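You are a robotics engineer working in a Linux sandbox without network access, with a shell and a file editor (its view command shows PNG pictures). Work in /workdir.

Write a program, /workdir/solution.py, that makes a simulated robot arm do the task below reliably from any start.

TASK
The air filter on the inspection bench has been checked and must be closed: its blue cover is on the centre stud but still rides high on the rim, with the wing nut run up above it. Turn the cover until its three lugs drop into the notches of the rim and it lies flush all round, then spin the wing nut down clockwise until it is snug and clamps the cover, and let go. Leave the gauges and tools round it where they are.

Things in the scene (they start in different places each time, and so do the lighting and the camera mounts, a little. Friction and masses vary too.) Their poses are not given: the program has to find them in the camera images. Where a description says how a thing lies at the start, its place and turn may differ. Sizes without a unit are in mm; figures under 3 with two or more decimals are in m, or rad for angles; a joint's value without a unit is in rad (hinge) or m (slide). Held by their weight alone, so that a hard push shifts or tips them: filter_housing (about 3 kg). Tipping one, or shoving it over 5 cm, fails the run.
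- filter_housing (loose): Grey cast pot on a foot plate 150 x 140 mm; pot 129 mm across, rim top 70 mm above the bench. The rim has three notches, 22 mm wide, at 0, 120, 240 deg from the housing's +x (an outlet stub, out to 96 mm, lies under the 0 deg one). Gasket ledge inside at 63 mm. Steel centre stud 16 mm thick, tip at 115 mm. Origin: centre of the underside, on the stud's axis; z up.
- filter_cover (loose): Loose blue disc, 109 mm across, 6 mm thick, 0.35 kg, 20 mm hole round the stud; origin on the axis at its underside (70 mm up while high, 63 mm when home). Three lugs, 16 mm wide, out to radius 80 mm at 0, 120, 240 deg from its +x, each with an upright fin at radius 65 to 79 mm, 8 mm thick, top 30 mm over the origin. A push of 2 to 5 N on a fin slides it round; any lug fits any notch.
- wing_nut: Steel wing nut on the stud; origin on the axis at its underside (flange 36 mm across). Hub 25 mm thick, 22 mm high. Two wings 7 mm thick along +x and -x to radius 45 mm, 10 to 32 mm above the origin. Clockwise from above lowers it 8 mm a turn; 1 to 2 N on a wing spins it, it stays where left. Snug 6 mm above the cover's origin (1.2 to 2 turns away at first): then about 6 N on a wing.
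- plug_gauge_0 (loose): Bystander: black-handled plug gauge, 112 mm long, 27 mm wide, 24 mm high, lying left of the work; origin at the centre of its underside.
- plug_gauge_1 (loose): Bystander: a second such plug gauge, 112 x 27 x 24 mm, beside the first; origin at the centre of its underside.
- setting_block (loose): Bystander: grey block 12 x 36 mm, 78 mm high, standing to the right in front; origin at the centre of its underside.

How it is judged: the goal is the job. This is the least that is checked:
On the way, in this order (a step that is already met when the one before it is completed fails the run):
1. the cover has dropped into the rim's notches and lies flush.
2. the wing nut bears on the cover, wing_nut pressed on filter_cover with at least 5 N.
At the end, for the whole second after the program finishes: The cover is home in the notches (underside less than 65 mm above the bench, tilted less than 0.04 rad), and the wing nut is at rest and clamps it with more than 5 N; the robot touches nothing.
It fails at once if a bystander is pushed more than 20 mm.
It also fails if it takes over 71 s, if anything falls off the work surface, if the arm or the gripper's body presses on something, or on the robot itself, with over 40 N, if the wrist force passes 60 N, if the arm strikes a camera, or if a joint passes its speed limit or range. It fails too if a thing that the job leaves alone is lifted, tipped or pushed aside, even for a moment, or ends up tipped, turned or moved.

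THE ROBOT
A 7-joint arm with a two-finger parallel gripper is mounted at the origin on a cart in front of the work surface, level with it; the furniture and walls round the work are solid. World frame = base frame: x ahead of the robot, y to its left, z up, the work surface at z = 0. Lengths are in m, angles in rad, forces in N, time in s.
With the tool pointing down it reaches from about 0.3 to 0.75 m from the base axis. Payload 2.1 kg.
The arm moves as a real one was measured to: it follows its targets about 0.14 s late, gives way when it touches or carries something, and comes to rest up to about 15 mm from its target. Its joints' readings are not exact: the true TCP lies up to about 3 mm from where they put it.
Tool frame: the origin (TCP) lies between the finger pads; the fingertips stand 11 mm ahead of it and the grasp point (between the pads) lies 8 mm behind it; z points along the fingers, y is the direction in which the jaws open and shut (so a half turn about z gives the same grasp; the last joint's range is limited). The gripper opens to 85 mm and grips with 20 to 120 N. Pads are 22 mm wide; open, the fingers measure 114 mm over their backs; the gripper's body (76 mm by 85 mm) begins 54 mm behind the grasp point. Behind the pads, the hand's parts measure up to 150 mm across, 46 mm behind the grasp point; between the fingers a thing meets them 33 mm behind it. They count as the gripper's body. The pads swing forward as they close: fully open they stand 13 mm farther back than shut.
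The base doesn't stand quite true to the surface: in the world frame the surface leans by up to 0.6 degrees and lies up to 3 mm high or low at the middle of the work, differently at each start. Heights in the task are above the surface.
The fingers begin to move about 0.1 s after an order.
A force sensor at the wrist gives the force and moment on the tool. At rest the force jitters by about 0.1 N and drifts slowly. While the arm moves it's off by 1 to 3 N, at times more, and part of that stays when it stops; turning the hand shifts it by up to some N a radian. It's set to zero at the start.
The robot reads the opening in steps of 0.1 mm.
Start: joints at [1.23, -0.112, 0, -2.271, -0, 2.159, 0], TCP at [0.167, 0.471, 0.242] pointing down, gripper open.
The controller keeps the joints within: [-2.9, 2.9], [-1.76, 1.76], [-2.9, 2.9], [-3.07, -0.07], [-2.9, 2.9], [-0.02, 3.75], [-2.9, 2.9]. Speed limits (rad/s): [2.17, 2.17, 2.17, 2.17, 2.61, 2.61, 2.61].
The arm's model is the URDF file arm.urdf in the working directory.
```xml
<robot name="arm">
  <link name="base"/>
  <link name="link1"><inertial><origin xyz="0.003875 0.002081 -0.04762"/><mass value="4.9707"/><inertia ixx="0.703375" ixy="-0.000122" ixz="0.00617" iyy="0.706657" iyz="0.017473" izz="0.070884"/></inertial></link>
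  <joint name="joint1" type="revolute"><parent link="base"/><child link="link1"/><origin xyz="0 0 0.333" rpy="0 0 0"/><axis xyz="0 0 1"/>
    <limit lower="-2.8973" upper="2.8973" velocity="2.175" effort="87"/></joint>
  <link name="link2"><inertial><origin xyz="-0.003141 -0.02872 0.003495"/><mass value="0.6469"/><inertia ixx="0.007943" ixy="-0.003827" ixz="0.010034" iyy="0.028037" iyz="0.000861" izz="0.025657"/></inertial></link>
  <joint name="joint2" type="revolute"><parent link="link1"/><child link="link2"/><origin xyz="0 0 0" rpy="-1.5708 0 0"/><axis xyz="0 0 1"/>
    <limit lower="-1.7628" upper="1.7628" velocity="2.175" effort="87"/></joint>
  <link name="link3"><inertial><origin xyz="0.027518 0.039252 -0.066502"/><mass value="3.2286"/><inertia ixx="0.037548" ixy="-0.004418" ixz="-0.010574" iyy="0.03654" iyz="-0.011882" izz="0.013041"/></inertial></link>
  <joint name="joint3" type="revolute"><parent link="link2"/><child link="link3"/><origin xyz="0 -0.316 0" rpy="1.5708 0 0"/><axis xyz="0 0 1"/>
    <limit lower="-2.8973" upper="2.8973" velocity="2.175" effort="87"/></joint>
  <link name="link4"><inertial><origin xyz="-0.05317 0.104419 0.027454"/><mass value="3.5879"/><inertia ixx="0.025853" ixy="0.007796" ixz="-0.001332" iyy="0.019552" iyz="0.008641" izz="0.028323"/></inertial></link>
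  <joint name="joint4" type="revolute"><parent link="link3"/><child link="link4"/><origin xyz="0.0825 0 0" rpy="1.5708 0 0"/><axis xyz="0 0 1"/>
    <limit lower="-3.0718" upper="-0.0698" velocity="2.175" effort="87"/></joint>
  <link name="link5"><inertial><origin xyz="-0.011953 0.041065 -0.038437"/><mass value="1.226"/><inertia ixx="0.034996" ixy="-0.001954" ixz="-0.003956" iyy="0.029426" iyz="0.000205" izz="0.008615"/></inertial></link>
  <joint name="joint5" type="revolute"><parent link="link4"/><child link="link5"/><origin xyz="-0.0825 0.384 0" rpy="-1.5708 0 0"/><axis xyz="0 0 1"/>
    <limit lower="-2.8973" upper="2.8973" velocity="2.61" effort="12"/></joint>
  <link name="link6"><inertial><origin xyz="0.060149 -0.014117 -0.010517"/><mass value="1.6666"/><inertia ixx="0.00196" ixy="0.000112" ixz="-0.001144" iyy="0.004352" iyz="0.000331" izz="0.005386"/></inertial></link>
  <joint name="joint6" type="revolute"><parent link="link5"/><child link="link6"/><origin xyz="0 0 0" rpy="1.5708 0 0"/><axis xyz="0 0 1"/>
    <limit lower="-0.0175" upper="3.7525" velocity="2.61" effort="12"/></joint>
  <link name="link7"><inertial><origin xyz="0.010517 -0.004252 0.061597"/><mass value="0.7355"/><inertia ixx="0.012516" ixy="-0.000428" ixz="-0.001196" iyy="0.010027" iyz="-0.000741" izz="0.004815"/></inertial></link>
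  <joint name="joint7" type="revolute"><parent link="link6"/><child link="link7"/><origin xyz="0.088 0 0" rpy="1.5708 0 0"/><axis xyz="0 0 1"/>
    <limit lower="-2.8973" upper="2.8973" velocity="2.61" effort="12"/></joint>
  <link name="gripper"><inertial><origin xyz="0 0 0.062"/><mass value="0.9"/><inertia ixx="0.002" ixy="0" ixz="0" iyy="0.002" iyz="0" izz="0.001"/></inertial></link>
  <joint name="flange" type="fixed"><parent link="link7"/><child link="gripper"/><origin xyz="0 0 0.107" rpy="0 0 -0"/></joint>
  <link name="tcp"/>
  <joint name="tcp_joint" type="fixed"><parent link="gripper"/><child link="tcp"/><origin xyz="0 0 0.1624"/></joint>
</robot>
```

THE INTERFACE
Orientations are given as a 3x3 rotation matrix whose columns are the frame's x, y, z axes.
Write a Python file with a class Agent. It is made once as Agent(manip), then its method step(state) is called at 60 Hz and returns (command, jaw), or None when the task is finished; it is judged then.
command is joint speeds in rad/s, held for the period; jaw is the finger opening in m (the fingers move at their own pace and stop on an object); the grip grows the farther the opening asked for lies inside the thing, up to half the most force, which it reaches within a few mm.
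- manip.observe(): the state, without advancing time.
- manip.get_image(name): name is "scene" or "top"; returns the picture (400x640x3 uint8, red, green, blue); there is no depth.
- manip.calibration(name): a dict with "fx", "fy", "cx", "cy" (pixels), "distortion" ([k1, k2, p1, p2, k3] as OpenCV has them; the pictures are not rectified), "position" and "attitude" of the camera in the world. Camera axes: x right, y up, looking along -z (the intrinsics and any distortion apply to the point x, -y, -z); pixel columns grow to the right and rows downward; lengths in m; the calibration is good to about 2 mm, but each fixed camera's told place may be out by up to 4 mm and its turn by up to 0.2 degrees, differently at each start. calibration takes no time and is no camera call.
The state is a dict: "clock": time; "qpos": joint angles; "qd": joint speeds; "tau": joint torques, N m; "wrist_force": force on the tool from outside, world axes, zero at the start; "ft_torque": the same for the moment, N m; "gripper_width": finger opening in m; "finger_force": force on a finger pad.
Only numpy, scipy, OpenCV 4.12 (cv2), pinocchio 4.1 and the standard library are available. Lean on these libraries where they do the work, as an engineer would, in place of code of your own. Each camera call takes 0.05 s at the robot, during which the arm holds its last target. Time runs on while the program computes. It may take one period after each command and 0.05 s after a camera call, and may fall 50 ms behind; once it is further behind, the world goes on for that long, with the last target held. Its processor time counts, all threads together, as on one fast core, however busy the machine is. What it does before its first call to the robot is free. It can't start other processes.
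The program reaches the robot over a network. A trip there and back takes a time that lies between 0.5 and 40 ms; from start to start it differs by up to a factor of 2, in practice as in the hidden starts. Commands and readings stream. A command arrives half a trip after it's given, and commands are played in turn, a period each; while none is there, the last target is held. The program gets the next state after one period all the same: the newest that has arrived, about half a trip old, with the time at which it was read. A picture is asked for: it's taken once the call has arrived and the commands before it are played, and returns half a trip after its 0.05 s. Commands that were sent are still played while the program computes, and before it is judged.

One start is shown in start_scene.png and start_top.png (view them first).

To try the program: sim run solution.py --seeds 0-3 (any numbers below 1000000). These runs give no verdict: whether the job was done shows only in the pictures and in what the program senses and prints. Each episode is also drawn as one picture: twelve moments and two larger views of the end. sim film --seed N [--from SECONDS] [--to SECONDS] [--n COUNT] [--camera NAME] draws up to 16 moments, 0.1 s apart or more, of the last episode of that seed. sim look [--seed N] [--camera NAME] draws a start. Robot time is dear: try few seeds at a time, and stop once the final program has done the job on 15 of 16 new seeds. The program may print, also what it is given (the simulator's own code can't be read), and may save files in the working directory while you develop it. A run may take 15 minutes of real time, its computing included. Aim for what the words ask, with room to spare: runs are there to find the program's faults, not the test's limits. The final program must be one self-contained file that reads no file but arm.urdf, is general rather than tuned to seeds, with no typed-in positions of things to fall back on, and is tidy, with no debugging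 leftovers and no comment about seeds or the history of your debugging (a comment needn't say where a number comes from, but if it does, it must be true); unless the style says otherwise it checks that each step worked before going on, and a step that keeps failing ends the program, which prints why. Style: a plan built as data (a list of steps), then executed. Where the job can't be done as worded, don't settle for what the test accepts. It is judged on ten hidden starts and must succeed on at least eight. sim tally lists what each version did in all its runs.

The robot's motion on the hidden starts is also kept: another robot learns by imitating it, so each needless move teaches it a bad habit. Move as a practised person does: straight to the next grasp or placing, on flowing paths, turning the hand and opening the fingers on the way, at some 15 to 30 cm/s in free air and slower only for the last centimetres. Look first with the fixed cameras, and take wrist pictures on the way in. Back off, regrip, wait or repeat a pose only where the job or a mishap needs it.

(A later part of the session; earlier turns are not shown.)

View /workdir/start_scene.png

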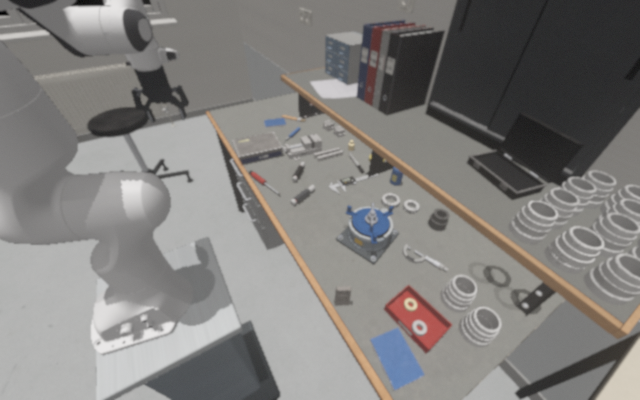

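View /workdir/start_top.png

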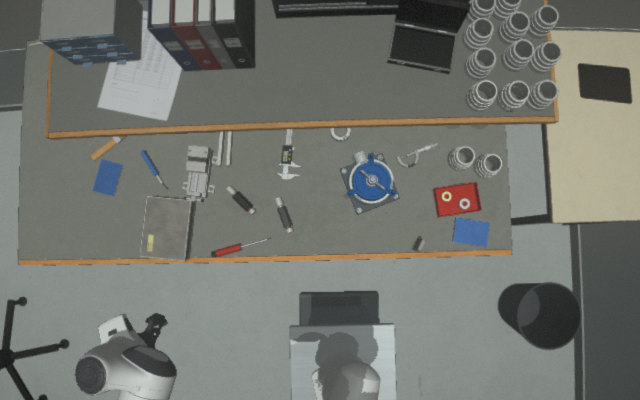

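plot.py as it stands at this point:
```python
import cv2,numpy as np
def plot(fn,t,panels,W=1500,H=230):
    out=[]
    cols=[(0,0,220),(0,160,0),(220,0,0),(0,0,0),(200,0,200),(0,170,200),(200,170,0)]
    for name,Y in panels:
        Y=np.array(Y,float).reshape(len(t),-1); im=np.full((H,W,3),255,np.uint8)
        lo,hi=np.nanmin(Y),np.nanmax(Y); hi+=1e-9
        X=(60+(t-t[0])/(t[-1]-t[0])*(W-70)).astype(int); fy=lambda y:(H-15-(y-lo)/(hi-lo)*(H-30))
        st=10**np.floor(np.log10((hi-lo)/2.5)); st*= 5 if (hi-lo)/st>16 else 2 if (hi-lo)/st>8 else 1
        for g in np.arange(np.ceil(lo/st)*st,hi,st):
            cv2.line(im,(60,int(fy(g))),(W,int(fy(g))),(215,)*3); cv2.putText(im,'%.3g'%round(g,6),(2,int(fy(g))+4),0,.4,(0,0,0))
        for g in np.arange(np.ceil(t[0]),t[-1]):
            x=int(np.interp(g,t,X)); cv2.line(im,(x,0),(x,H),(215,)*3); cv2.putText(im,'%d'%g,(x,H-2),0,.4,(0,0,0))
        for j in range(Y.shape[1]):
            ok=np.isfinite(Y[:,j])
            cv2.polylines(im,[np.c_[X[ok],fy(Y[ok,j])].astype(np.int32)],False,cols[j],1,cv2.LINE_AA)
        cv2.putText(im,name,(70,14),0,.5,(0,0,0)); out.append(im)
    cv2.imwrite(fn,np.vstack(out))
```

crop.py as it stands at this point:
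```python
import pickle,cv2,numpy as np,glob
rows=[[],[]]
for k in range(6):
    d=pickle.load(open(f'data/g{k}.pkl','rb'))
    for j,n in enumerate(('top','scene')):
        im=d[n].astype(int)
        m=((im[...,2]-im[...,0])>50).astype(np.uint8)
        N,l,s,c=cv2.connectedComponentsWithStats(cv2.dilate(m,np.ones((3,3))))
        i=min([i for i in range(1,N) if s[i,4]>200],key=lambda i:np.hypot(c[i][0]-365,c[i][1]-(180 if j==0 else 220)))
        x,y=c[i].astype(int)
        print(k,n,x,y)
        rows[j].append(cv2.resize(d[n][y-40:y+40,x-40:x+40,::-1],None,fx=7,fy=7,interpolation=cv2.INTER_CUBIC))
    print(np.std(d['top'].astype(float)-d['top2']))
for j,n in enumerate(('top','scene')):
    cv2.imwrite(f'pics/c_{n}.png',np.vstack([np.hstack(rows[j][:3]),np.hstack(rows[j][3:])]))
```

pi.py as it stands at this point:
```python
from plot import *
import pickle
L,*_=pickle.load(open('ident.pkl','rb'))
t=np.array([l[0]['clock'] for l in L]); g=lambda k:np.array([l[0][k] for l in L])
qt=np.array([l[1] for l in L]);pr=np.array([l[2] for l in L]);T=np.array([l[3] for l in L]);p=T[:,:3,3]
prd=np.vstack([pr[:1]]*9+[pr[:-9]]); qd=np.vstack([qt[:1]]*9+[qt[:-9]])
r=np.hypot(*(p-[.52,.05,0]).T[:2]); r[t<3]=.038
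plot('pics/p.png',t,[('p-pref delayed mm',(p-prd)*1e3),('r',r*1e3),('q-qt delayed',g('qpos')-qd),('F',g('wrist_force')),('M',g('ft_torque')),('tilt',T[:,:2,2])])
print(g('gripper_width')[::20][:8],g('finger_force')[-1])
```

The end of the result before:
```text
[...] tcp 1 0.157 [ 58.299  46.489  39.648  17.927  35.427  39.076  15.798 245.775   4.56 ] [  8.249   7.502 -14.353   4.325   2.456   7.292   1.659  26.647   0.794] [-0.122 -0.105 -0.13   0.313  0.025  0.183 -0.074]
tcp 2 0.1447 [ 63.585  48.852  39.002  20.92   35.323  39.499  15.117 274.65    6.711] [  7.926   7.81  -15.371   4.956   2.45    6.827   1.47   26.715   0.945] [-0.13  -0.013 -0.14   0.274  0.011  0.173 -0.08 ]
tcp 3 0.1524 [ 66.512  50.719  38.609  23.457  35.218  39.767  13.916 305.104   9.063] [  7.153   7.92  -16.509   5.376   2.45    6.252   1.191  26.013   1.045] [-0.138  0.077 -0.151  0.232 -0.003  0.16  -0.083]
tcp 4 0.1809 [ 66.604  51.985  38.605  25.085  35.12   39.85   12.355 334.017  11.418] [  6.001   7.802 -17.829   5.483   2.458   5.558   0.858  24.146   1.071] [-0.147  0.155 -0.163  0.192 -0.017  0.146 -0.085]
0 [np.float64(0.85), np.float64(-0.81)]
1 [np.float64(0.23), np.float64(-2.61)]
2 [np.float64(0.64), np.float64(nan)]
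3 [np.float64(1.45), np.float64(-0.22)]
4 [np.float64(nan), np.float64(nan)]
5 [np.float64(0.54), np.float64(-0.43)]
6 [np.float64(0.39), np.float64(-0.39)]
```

```bash
cd /workdir; python3 - <<'E'
v=open('vis.py').read()
body=v[v.index('def wrap'):]
head='''"""Close the air filter: turn its cover into the notches, then run the wing nut down snug.

The shut fingers serve as one fingertip. It pushes a fin round until the lugs stop in the notches, slips
inward between the wings and cranks the nut clockwise in unbroken circles, so no regrip is needed.
"""
from collections import deque
from dataclasses import dataclass
from typing import Callable, Optional

import cv2
import numpy as np
import pinocchio as pin
from scipy.interpolate import BSpline
from scipy.optimize import least_squares

DT = 1 / 60
TURN = 2 * np.pi

# The parts (m, rad).
COVER_HIGH, COVER_HOME = 0.070, 0.063       # the cover's underside above the bench
COVER_RADIUS, COVER_THICK = 0.0545, 0.006
FIN_INNER, FIN_OUTER, FIN_THICK, FIN_TOP = 0.065, 0.079, 0.008, 0.030
LUG_PITCH = TURN / 3
LUG_PLAY = 0.05                             # a lug's turn from the middle of a notch to its wall
NUT_START, NUT_SNUG = 0.082, 0.069          # the nut's underside: middle of its starting range, and snug
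NUT_TURNS = (1.2, 2.0)                      # turns from the start to snug
WING_RADIUS, WING_THICK = 0.045, 0.007

# The fingertip and its paths.
TIP_AHEAD, TIP_HALF_WIDTH = 0.011, 0.011
WORK_HEIGHT = 0.083 + TIP_AHEAD             # TCP height: tip above the cover, below the tops of fins and wings
CLEAR_HEIGHT = 0.135 + TIP_AHEAD            # TCP height: tip above stud and wings
FIN_CIRCLE, WING_CIRCLE = 0.072, 0.037
FIN_LEAD = (TIP_HALF_WIDTH + FIN_THICK / 2) / FIN_CIRCLE    # angle by which a pushed fin leads the TCP
WING_LEAD = 0.40                            # the same for a wing, on average
WING_BERTH = 0.65                           # angle kept from the wings when slipping in between them

# Speeds (m/s) and pushes (N).
FREE_SPEED, NEAR_SPEED, FIN_SPEED, SPIN_SPEED, SNUG_SPEED = 0.30, 0.10, 0.04, 0.10, 0.055
SEAT_FORCE, SNUG_FORCE, BUMP_FORCE = 8.0, 8.0, 18.0


class Failure(Exception):
    """The job can't go on; the message says why."""


'''
tail='''

def housing_angle(view, centre):
    """Direction of the housing's +x: four bright bolts on the dark foot plate, and the bright outlet stub."""
    angles = np.radians(np.arange(0, 360, 1.0))
    light = np.log(view.grey + 10)
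    corners = grid((-0.064, 0.064), (-0.059, 0.059), 0.012)
    heads = np.vstack([ring(0.003, 0, 6) + c for c in corners])
    plate = np.vstack([ring(0.011, 0, 12) + c for c in corners])
    stub = grid((0.074, 0.082, 0.090), (-0.009, 0, 0.009), 0.045)
    beside = grid((0.082, 0.090), (-0.024, 0.024), 0.030)
    heads, plate, stub, beside = (view.sweep(light, centre, p, angles) for p in (heads, plate, stub, beside))
    return angles[np.argmax(heads - plate + 0.4 * (stub - beside))]


def triangulate(sightings, z):
    """Origin of the housing from (view, point seen at height z) pairs, weighted by each camera's accuracy."""
    normal = np.diag([0, 0, 1 / 0.002 ** 2])
    right = normal @ (0, 0, z)
    for view, point in sightings:
        ray = point - view.position
        weight = (np.eye(3) - np.outer(ray, ray) / (ray @ ray)) / (0.002 ** 2 + 0.0015 ** 2 * (ray @ ray))
        normal = normal + weight
        right = right + weight @ point
    return np.linalg.solve(normal, right) - (0, 0, z)


class Arm:
    """Makes the compliant arm track a TCP pose (x, y, z, heading), tool down, and reads the wrist force.

    The joint target is set off from the wanted pose by what damping, inertia and joint friction will take,
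    plus feedback on the TCP's error. Gains and friction were fitted to a recording of the arm in free air.
    """
    JOINT_K, TOOL_K = np.diag([40.0, 30, 50, 25, 35, 25, 10]), np.diag([400.0] * 3 + [15] * 3)
    JOINT_D, TOOL_D = np.diag([4.0, 6, 5, 5, 3, 2, 1]), np.diag([37.0] * 3 + [2] * 3)
    FRICTION = np.array([0.75, 1.3, 0, 0.78, 0, 0.42, 0.33])
    BIAS = np.array([0, -1.15, 0, 0.6, 0, 0.05, 0])
    FEEDBACK_P, FEEDBACK_I, FEEDBACK_LIMIT = 500.0, 1500.0, 4.0
    LAG_TICKS = 3
    MAX_JOINT_SPEED = 1.6

    def __init__(self):
        self.model = pin.buildModelFromUrdf("arm.urdf")
        self.data = self.model.createData()
        self.tcp, self.flange = self.model.getFrameId("tcp"), self.model.getFrameId("gripper")
        self.target = None

    def frame(self, q):
        pin.framesForwardKinematics(self.model, self.data, q)
        return self.data.oMf[self.tcp].copy()

    def jacobian(self, q, frame):
        return pin.computeFrameJacobian(self.model, self.data, q, frame, pin.LOCAL_WORLD_ALIGNED).copy()

    def sense(self, state):
        q = np.array(state["qpos"], float)
        frame = self.frame(q)
        self.position = frame.translation
        if self.target is None:
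            self.target, self.q = q, q
            self.pose = np.append(self.position, np.arctan2(frame.rotation[1, 0], frame.rotation[0, 0]))
            self.sent = deque([self.position] * self.LAG_TICKS, self.LAG_TICKS)
            self.smooth = [self.pose, self.pose]
            self.qd, self.torque = np.zeros(7), np.zeros(7)
            self.integral, self.reading, self.offset = np.zeros((3, 3))
        self.reading = self.reading + 0.4 * (state["wrist_force"] - self.reading)
        self.force = self.reading - self.offset

    def tare(self):
        self.offset = self.offset + 0.08 * self.force

    def solve(self, pose):
        rotation = rot_z(pose[3]) @ np.diag([1.0, -1, -1])
        q = self.q.copy()
        free = [0, 1, 3, 4, 5, 6]
        for _ in range(2):
            frame = self.frame(q)
            error = np.append(pose[:3] - frame.translation, pin.log3(rotation @ frame.rotation.T))
            q[free] += np.linalg.solve(self.jacobian(q, self.tcp)[:, free], error)
        return q

    def track(self, pose, pushing=None):
        """Joint speeds for this period. No error is integrated along `pushing`, a unit vector."""
        self.pose = pose
        for i in range(2):
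            pose = self.smooth[i] = self.smooth[i] + 0.35 * (pose - self.smooth[i])
        q = self.solve(pose)
        qd = (q - self.q) / DT
        qdd = (qd - self.qd) / DT
        self.q, self.qd = q, qd

        error = self.sent[0] - self.position
        self.sent.append(pose[:3])
        integral = self.integral + self.FEEDBACK_I * DT * error
        if pushing is not None:
            integral -= pushing * (pushing @ integral)
        self.integral = np.clip(integral, -self.FEEDBACK_LIMIT, self.FEEDBACK_LIMIT)

        flange = self.jacobian(q, self.flange)
        torque = ((self.JOINT_D + flange.T @ self.TOOL_D @ flange) @ qd
                  + pin.crba(self.model, self.data, q) @ qdd
                  + self.FRICTION * np.tanh((qd + 0.04 * qdd) / 0.03) + self.BIAS
                  + self.jacobian(q, self.tcp)[:3].T @ (self.FEEDBACK_P * error + self.integral))
        self.torque += 0.5 * (torque - self.torque)
        target = q + np.linalg.solve(self.JOINT_K + flange.T @ self.TOOL_K @ flange, self.torque)
        command = (target - self.target) / DT
        command /= max(1.0, np.abs(command).max() / self.MAX_JOINT_SPEED)
        self.target = self.target + command * DT
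        return command


class Path:
    """A smooth curve through (x, y, z, heading) guided by control points, with a speed limit along it."""
    ACCELERATION = 0.7
    HEADING_ARM = 0.08      # length that a radian of heading counts for

    def __init__(self, points, end_speed=0.0):
        """Each control point is (pose, speed there)."""
        control = np.array([np.append(pose, speed) for pose, speed in points])
        degree = min(3, len(control) - 1)
        knots = np.r_[[0.0] * degree, np.linspace(0, 1, len(control) - degree + 1), [1.0] * degree]
        curve = BSpline(knots, control, degree)(np.linspace(0, 1, 30 * len(control)))
        self.poses = curve[:, :4]
        chords = np.diff(self.poses, axis=0) * (1, 1, 1, self.HEADING_ARM)
        lengths = np.linalg.norm(chords, axis=1) + 1e-9
        self.distance = np.append(0, np.cumsum(lengths))
        self.length = self.distance[-1]
        bend = np.linalg.norm(np.diff(chords / lengths[:, None], axis=0), axis=1) / lengths[1:]
        limit = np.minimum(curve[:, 4], np.sqrt(self.ACCELERATION / (np.pad(bend, 1, "edge") + 1e-6)))
        limit[-1] = end_speed
        reach = limit ** 2 + 2 * self.ACCELERATION * self.distance
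        self.limit = np.minimum.accumulate(reach[::-1])[::-1] - 2 * self.ACCELERATION * self.distance

    def pose(self, s):
        return np.array([np.interp(s, self.distance, column) for column in self.poses.T])

    def speed(self, s):
        return np.sqrt(max(np.interp(s, self.distance, self.limit), 1e-5))
'''
open('base.py','w').write(head+body.rstrip()+'\n'+tail)
E
cat > top.py <<'E'


@dataclass
class Step:
    """One stroke of the plan. A push ends when the part resists with `force`; any other stroke at its path's end."""
    name: str
    path: Callable[[], Path]
    sense: int = 0                      # a push's way round the stud: +1 anticlockwise, -1 clockwise
    force: Optional[float] = None
    tare: bool = False                  # nothing is touched, so the force sensor's offset can be learnt
    check: Optional[Callable[[], None]] = None


class Agent:
    def __init__(self, manip):
        cv2.setNumThreads(1)
        self.manip = manip
        self.arm = Arm()
        self.speed = 0.0
        self.centre = None
        self.bearing = 0.0              # the fingertip's measured angle round the stud, not wrapped
        self.program = self.run()

    def step(self, state):
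        self.arm.sense(state)
        if self.centre is not None:
            self.bearing += wrap(self.angle_of(self.arm.position) - self.bearing)
        command = next(self.program, None)
        return None if command is None else (command, 0.0)

    def run(self):
        try:
            self.survey()
            for step in self.plan():
                yield from self.execute(step)
            print("The filter is closed.")
        except Failure as why:
            print(f"Stopped: {why}")

    def plan(self):
        return [
            Step("come down behind a fin", self.to_fin, tare=True),
            Step("turn the cover", self.round_with_fin, self.sense, SEAT_FORCE, check=self.check_lugs),
            Step("slip in behind a wing", self.to_wing),
            Step("spin the nut down", self.round_with_wing, -1, SNUG_FORCE, check=self.check_nut),
            Step("let go", self.away, check=self.check_closed),
        ]

    def execute(self, step):
        path, s, held = step.path(), 0.0, 0
        while s < path.length and held < 8:
            wanted, pushing = path.speed(s), None
            if step.force:
                pushing = step.sense * rot_z(self.bearing)[:, 1]
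                push = -self.arm.force @ pushing
                wanted = min(wanted, max(0.0, 0.012 * (step.force + 0.5 - push)))
                held = held + 1 if push > step.force - 0.5 else max(held - 1, 0)
            if step.tare and path.length - s > 0.005:
                self.arm.tare()
            if np.linalg.norm(self.arm.force) > BUMP_FORCE:
                raise Failure(f"{step.name}: unexpected force {self.arm.force.round(1)} N")
            self.speed = min(wanted, self.speed + Path.ACCELERATION * DT)
            s += self.speed * DT
            yield self.arm.track(path.pose(s), pushing)
        if step.force and held < 8:
            raise Failure(f"{step.name}: met no stop")
        if step.check:
            step.check()

    def look(self, name):
        return View(self.manip.get_image(name), self.manip.calibration(name))

    def survey(self):
        top, side = self.look("top"), self.look("scene")
        rough, score = find_cover(top)
        above, match = fit_from_above(top, rough, COVER_HIGH, NUT_START)
        if score < 0.4 or match < 0.85:
            raise Failure("the cover is not to be seen")
        aside, _ = fit_outline(side, above, COVER_HIGH, NUT_START)
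        z = COVER_HIGH + COVER_THICK
        self.centre = triangulate([(top, np.append(above[:2], z)), (side, np.append(aside[:2], z))], z)
        self.aside = aside
        housing = housing_angle(top, np.append(above[:2], 0))
        self.wing = above[3]
        self.turn = wrap(housing - above[2], LUG_PITCH)
        self.sense = 1 if self.turn > 0 else -1
        facing = self.angle_of(np.zeros(3)) % TURN
        notches = [facing + wrap(housing + k * LUG_PITCH - facing) for k in range(3)]
        near = sorted(notches, key=lambda a: abs(a - facing))[:2]
        self.notch = min(near, key=lambda a: abs(self.gap_behind(a) - a))
        self.fin = self.notch - self.turn

    def angle_of(self, point):
        return np.arctan2(point[1] - self.centre[1], point[0] - self.centre[0])

    def at(self, angle, radius, height, heading):
        return np.append(self.centre + (radius * np.cos(angle), radius * np.sin(angle), height), heading)

    def fin_heading(self, angle):
        """Hand's heading that keeps the fingertip's side flat on a fin at this angle."""
        return wrap(self.notch - np.pi / 2, np.pi) + angle - self.notch

    def gap_behind(self, notch):
        """Nearest angle, back from a seated fin, at which the fingertip can pass inward between the wings."""
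        angle = notch - self.sense * (FIN_LEAD + 0.12)
        while abs(wrap(angle - self.wing, np.pi)) < WING_BERTH:
            angle -= self.sense * 0.02
        return angle

    def to_fin(self):
        start, heading = self.arm.pose, self.fin_heading(self.fin)
        behind = self.fin - self.sense * FIN_LEAD
        above = self.at(behind - self.sense * 0.36, FIN_CIRCLE + 0.004, CLEAR_HEIGHT + 0.03, heading)
        return Path([
            (start, FREE_SPEED),
            (np.r_[(start[:2] + above[:2]) / 2, max(start[2], above[2]), (start[3] + heading) / 2], FREE_SPEED),
            (above, FREE_SPEED),
            (self.at(behind - self.sense * 0.34, FIN_CIRCLE, WORK_HEIGHT + 0.02, heading), 0.15),
            (self.at(behind - self.sense * 0.28, FIN_CIRCLE, WORK_HEIGHT, heading), 0.07),
            (self.at(behind - self.sense * 0.14, FIN_CIRCLE, WORK_HEIGHT, heading), FIN_SPEED),
        ], FIN_SPEED)

    def round_with_fin(self):
        first = self.fin + wrap(self.angle_of(self.arm.pose) - self.fin)
        angles = np.linspace(first, self.notch + self.sense * 0.25, 14)[1:]
        fins = self.fin + self.sense * np.maximum(0, self.sense * (angles - self.fin) + FIN_LEAD)
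        return Path([(self.arm.pose, FIN_SPEED)] + [
            (self.at(a, FIN_CIRCLE, WORK_HEIGHT, self.fin_heading(f)), FIN_SPEED) for a, f in zip(angles, fins)])

    def to_wing(self):
        start, heading = self.arm.pose, self.arm.pose[3]
        gap = self.gap_behind(self.notch)
        first = self.notch - self.sense * (FIN_LEAD + 0.12)
        outside = np.linspace(first, gap, 1 + int(abs(gap - first) / 0.15))
        self.entry = gap
        return Path([(start, NEAR_SPEED)]
                    + [(self.at(a, FIN_CIRCLE - 0.003, WORK_HEIGHT, heading), NEAR_SPEED) for a in outside]
                    + [(self.at(gap, 0.055, WORK_HEIGHT, heading), NEAR_SPEED),
                       (self.at(gap, WING_CIRCLE + 0.002, WORK_HEIGHT, heading), NEAR_SPEED),
                       (self.at(gap - 0.15, WING_CIRCLE, WORK_HEIGHT, heading), NEAR_SPEED)], SNUG_SPEED)

    def round_with_wing(self):
        first = self.bearing + wrap(self.angle_of(self.arm.pose) - self.bearing)
        self.meeting = first - (first - self.wing) % np.pi + WING_LEAD
        angles = np.arange(first, self.meeting - (NUT_TURNS[1] + 0.3) * TURN, -0.15)[1:]
        turns = (self.meeting - angles) / TURN
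        speeds = np.interp(turns, (-0.12, -0.05, 0.03, 0.1, NUT_TURNS[0] - 0.2, NUT_TURNS[0] - 0.05),
                           (SPIN_SPEED, SNUG_SPEED, SNUG_SPEED, SPIN_SPEED, SPIN_SPEED, SNUG_SPEED))
        headings = self.arm.pose[3] * np.clip(1 - (first - angles) / 2.0, 0, 1)
        return Path([(self.arm.pose, SNUG_SPEED)] + [
            (self.at(a, WING_CIRCLE, WORK_HEIGHT, h), v) for a, h, v in zip(angles, headings, speeds)])

    def away(self):
        start, back = self.arm.pose, self.bearing + 0.25
        return Path([
            (start, NEAR_SPEED),
            (self.at(back, WING_CIRCLE, WORK_HEIGHT, start[3]), NEAR_SPEED),
            (self.at(back, WING_CIRCLE, WORK_HEIGHT + 0.02, start[3]), FREE_SPEED),
            (self.at(back, WING_CIRCLE, CLEAR_HEIGHT + 0.05, start[3]), FREE_SPEED)])

    def check_lugs(self):
        miss = wrap(self.bearing + self.sense * (FIN_LEAD - LUG_PLAY) - self.notch)
        print('turn', np.degrees(self.turn), 'notch', np.degrees(self.notch), 'miss', np.degrees(miss) * self.sense)
        self.look('scene')

    def check_nut(self):
        print('turns', (self.meeting - self.bearing) / TURN)

    def check_closed(self):
        self.look('scene'); self.look('top')
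E
cat base.py top.py > solution.py
cat > logwrap.py <<'E'


import pickle as _pk
_A = Agent
class _M:
    def __init__(s, m, a): s.m, s.a = m, a
    def get_image(s, n):
        im = s.m.get_image(n); s.a.ims.append((len(s.a.log), n, im, s.m.calibration(n))); return im
    def __getattr__(s, k): return getattr(s.m, k)
class Agent(_A):
    def __init__(s, m):
        s.log, s.ims, s.cur = [], [], ''
        super().__init__(_M(m, s))
    def execute(s, step):
        s.cur = step.name
        return (yield from super().execute(step))
    def step(s, st):
        r = super().step(st)
        s.log.append(dict(st=st, p=s.arm.position.copy(), ref=s.arm.sent[0].copy(), F=s.arm.force.copy(), b=s.bearing, v=s.speed, name=s.cur, cmd=None if r is None else r[0], I=s.arm.integral.copy()))
        if r is None:
            fn = '/workdir/logs/%d_%d.pkl' % tuple(np.round(s.ims[0][3]['position'][:2] * 1e4))
            print(fn)
            _pk.dump(dict(log=s.log, ims=s.ims, vars={k: v for k, v in vars(s).items() if isinstance(v, (float, int, np.ndarray))}), open(fn, 'wb'))
        return r
E
mkdir -p logs
cat > sur.py <<'E'
"""Offline stand-in: fitted arm + crude planar contact."""
import sys,pickle,numpy as np,pinocchio as pin
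ns={'__name__':'dev'}; import types; mod=types.ModuleType('dev'); sys.modules['dev']=mod
exec(open('solution.py').read()+open('logwrap.py').read(),mod.__dict__)
def run(k,delay=2,fs=1.):
    d=pickle.load(open(f'data/g{k}.pkl','rb'))
    class Mp:
        get_image=lambda s,n:d[n]
        calibration=lambda s,n:d[n+'_cal']
    A=mod.Agent(Mp()); M=pin.buildModelFromUrdf('arm.urdf');D=M.createData();fl=M.getFrameId('gripper');tc=M.getFrameId('tcp')
    q=d['st']['qpos'].copy();v=np.zeros(7);qt=q.copy();Q=[np.zeros(7)]*delay;F=np.zeros(3);t=0;h=1/600
    fr=np.array([.85,1.42,.64,.83,.5,.48,.39])*fs;bias=np.array([0,-1.19,0,.61,0,.05,0]);parts=None
    while t<40:
        r=A.step(dict(clock=t,qpos=q.copy(),qd=v.copy(),wrist_force=F+np.random.randn(3)*.3,gripper_width=0,ft_torque=np.zeros(3)))
        if r is None:break
        if parts is None: parts=[[A.fin,.072,.015,3.5,A.sense,A.notch+A.sense*.05],[None,.037,.0145,1.5,-1,None]]
        Q.append(r[0]);c=Q.pop(0)
        for i in range(10):
            qt=qt+c*h;J=pin.computeFrameJacobian(M,D,q,fl,pin.LOCAL_WORLD_ALIGNED).copy();Jt=pin.computeFrameJacobian(M,D,q,tc,pin.LOCAL_WORLD_ALIGNED)[:3].copy()
            pin.framesForwardKinematics(M,D,q);p=D.oMf[tc].translation-A.centre;a=np.arctan2(p[1],p[0]);R=np.hypot(p[0],p[1]);F=np.zeros(3)
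            for P in parts:
                if abs(R-P[1])<.012 and p[2]<.11:
                    if P[0] is None: P[0]=a-(a-A.wing)%np.pi;P[5]=P[0]-1.6*2*np.pi
                    pen=P[4]*mod.wrap(a-P[0])*R+P[2]
                    if 0<pen<.01:
                        f=pen*8000;lim=P[3]+max(0,P[4]*(P[0]-P[5]))*200
                        if f>lim:P[0]+=P[4]*(f-lim)/8000/R*.3
                        F-=f*P[4]*np.array([-np.sin(a),np.cos(a),0])
            Ar=mod.Arm;tau=(Ar.JOINT_K+J.T@Ar.TOOL_K@J)@(qt-q)-(Ar.JOINT_D+J.T@Ar.TOOL_D@J)@v-bias+Jt.T@F
            Mi=np.linalg.inv(pin.crba(M,D,q)+np.eye(7)*.1);v=v+h*Mi@tau;lam=np.zeros(7)
            for it in range(4):
                for j in range(7):
                    n=np.clip(lam[j]-v[j]/Mi[j,j],-fr[j]*h,fr[j]*h);v=v+Mi[:,j]*(n-lam[j]);lam[j]=n
            q=q+v*h
        t+=1/60
if __name__=='__main__': run(int(sys.argv[1]),int(sys.argv[2]))
E
cat > pl.py <<'E'
from plot import *
import pickle,sys,glob,os
fn=sys.argv[1] if len(sys.argv)>1 else max(glob.glob('logs/*'),key=os.path.getmtime)
d=pickle.load(open(fn,'rb'));L=d['log'][:-1];g=lambda k:np.array([l[k] for l in L]);t=np.array([l['st']['clock'] for l in L])
c=d['vars']['centre'];p=g('p')-c;b=g('b');F=g('F');er=np.c_[np.cos(b),np.sin(b)];et=np.c_[-np.sin(b),np.cos(b)]
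r=np.hypot(p[:,0],p[:,1]);n=g('name')
print([(n[i],round(t[i],2)) for i in range(len(n)) if i==0 or n[i]!=n[i-1]],t[-1])
plot('pics/p.png',t,[('err mm',(g('p')-g('ref'))*1e3),('r, z tip',np.minimum(np.c_[r,p[:,2]-.011],.13)*1e3),('F rad,tan,z',np.c_[(F[:,:2]*er).sum(1),(F[:,:2]*et).sum(1),F[:,2]]),('speed',np.minimum(np.c_[g('v'),np.linalg.norm(np.gradient(p,axis=0)*60,axis=1)],.35)),('bearing',np.degrees(b)),('cmd',g('cmd'))])
E
python3 sur.py 0 3 && python3 pl.py
```

View /workdir/pics/p.png

```text
turn -30.943207246099306 notch 244.99999999999997 miss 2.552729531522361
turns 1.6108155182310628
The filter is closed.
/workdir/logs/4218_365.pkl
[(np.str_('come down behind a fin'), np.float64(0.0)), (np.str_('turn the cover'), np.float64(3.02)), (np.str_('slip in behind a wing'), np.float64(5.5)), (np.str_('spin the nut down'), np.float64(6.15)), (np.str_('let go'), np.float64(14.12))] 14.916666666666988
```

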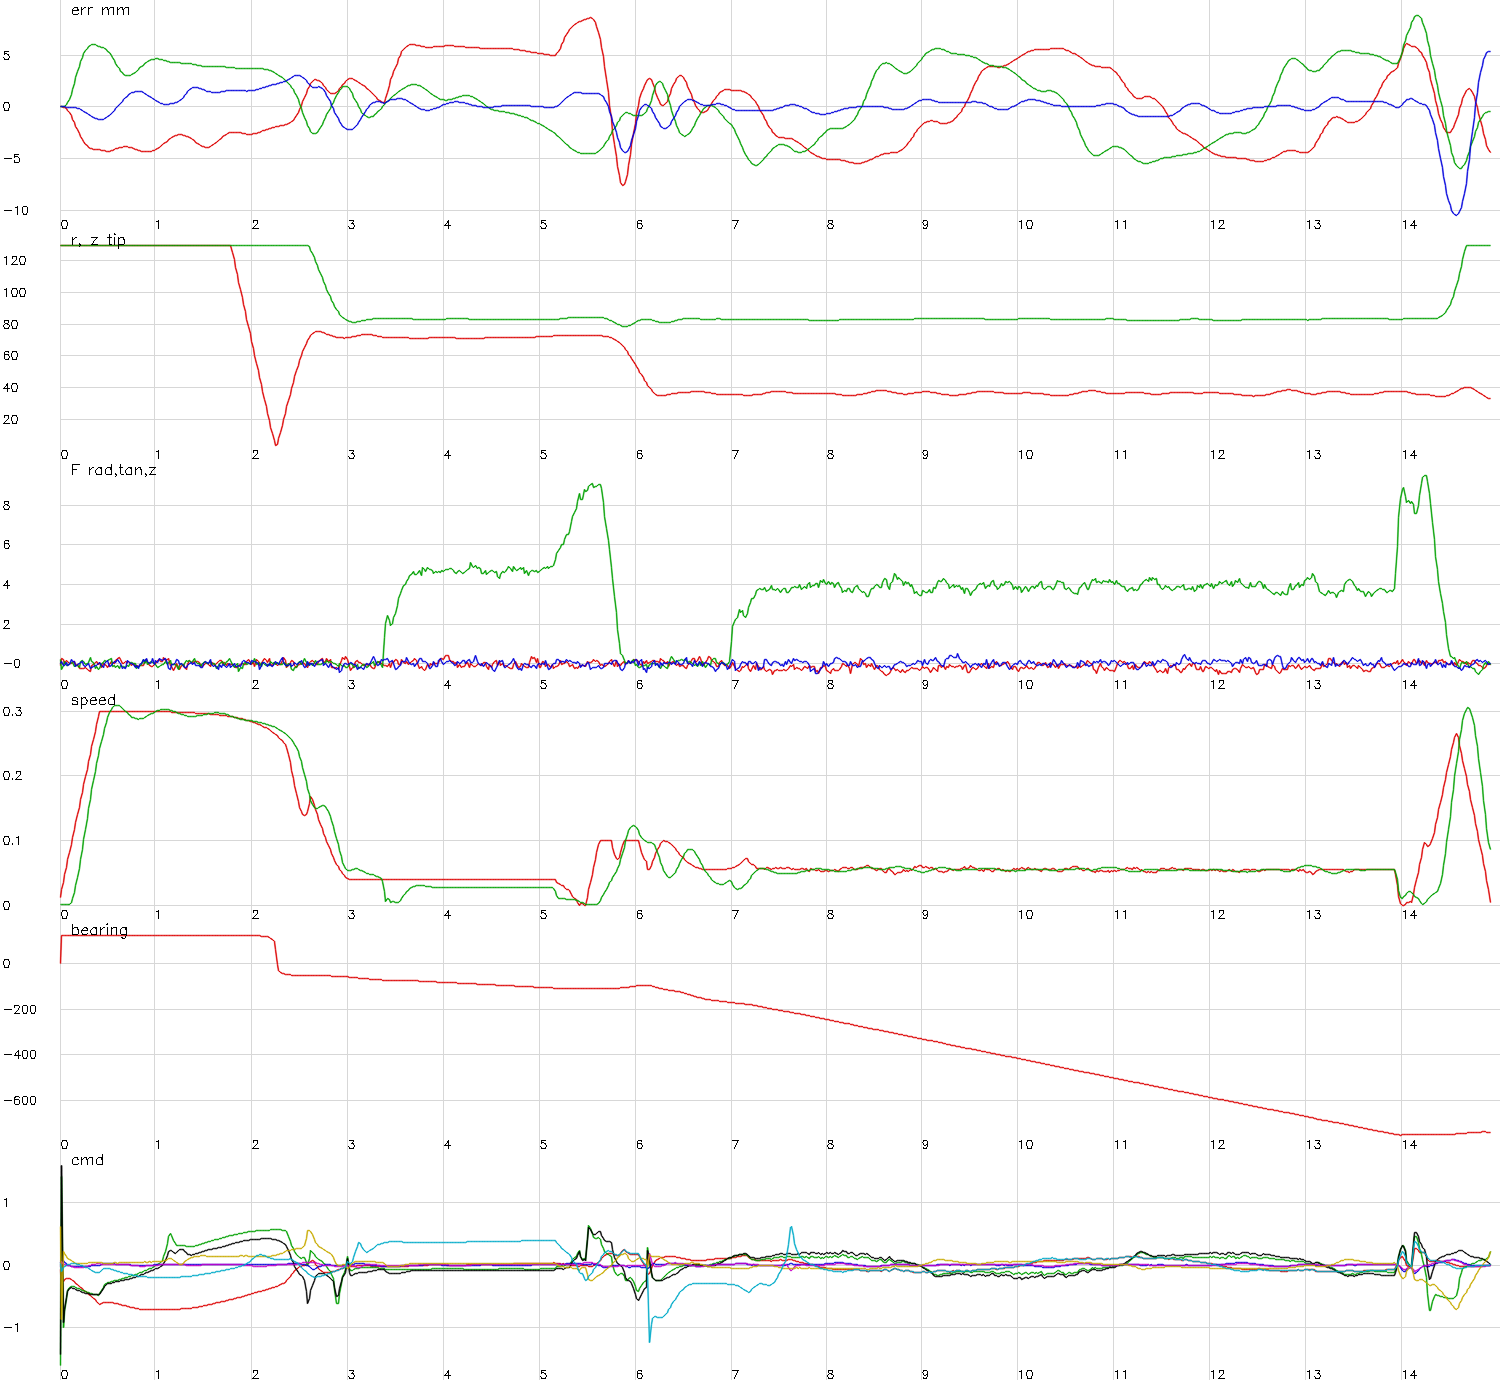

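```bash
cd /workdir; python3 - <<'E'
s=open('base.py').read()
s=s.replace('''        for i in range(2):
            pose = self.smooth[i] = self.smooth[i] + 0.35 * (pose - self.smooth[i])
        q = self.solve(pose)
''','''        q = self.solve(pose)
        for i in range(2):
            q = self.smooth[i] = self.smooth[i] + 0.35 * (q - self.smooth[i])
''').replace("self.smooth = [self.pose, self.pose]","self.smooth = [q, q]").replace("self.sent.append(pose[:3])","self.sent.append(self.frame(q).translation)")
open('base.py','w').write(s)
E
cat base.py top.py > solution.py; cat solution.py logwrap.py > dev.py; rm logs/*; sim run dev.py --seeds 0; python3 pl.py
```

View /workdir/pics/p.png

```text
seed 0: ran (8.04 s, 0.07 s of it while the program computed)
  peaks (forces smoothed over 0.04 s; joint_speed as a share of its limit): {'wrist_N': 5.1, 'joint_speed': 0.29}
  printed:
    Stopped: turn the cover: met no stop
    /workdir/logs/4338_514.pkl
seed 0 drawn, picture: /workdir/pics/film_8_0.png
1 run
[(np.str_('come down behind a fin'), np.float64(0.0)), (np.str_('turn the cover'), np.float64(3.32))] 6.725
```

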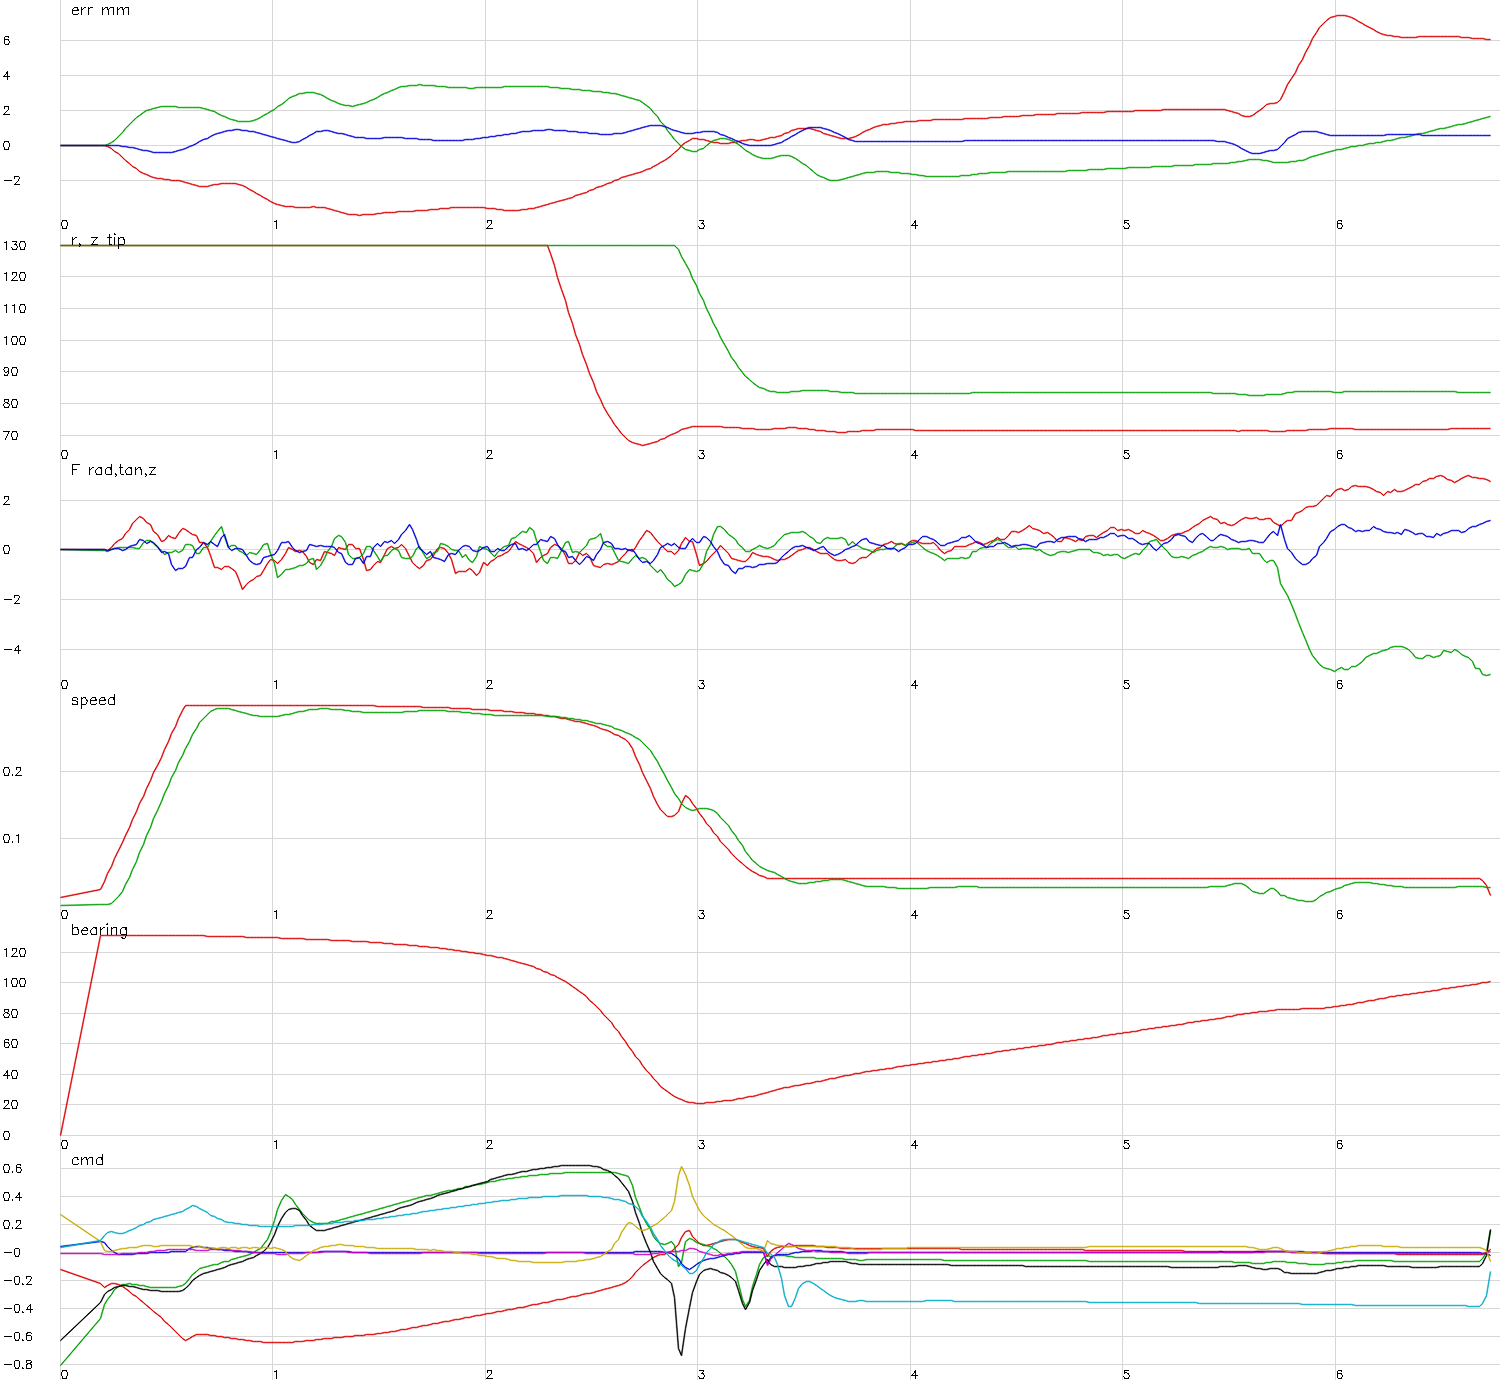

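```bash
cd /workdir; sim film --seed 0 --from 3 --to 7 --n 12; cat > raw.py <<'E'
from plot import *
import pickle,sys,glob,os,pinocchio as pin
from scipy.signal import savgol_filter as sg
fn=sys.argv[1] if len(sys.argv)>1 else max(glob.glob('logs/*'),key=os.path.getmtime)
d=pickle.load(open(fn,'rb'));L=d['log'][:-1];g=lambda k:np.array([l['st'][k] for l in L]);t=g('clock')
M=pin.buildModelFromUrdf('arm.urdf');D=M.createData();q,qd,tau=g('qpos'),g('qd'),g('tau')
I=np.array([pin.rnea(M,D,a,b,c).copy() for a,b,c in zip(q,qd,sg(qd,9,2,deriv=1,delta=1/60,axis=0))])
yaw=q[:,0]-q[:,6]
plot('pics/p.png',t,[('F',g('wrist_force')),('M',g('ft_torque')),('yaw',yaw),('tau-I',(tau-I)[:,[0,1,3,5]]),('w',g('gripper_width'))])
print(d['vars'])
E
python3 raw.py
```

View /workdir/pics/p.png

View /workdir/pics/film_8_0.png

```text
picture: /workdir/pics/part_0_0.png
{'speed': np.float64(0.01356229753118056), 'centre': array([ 5.91651122e-01, -9.18449862e-03,  3.85873207e-04]), 'bearing': np.float64(1.763402996560849), 'aside': array([ 0.59189649, -0.00759154,  0.90012395,  0.12408492]), 'wing': np.float64(0.10290208586432444), 'turn': np.float64(0.7230381092581657), 'sense': 1, 'notch': np.float64(1.6231562043547272), 'fin': np.float64(0.9001180950965615)}
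```

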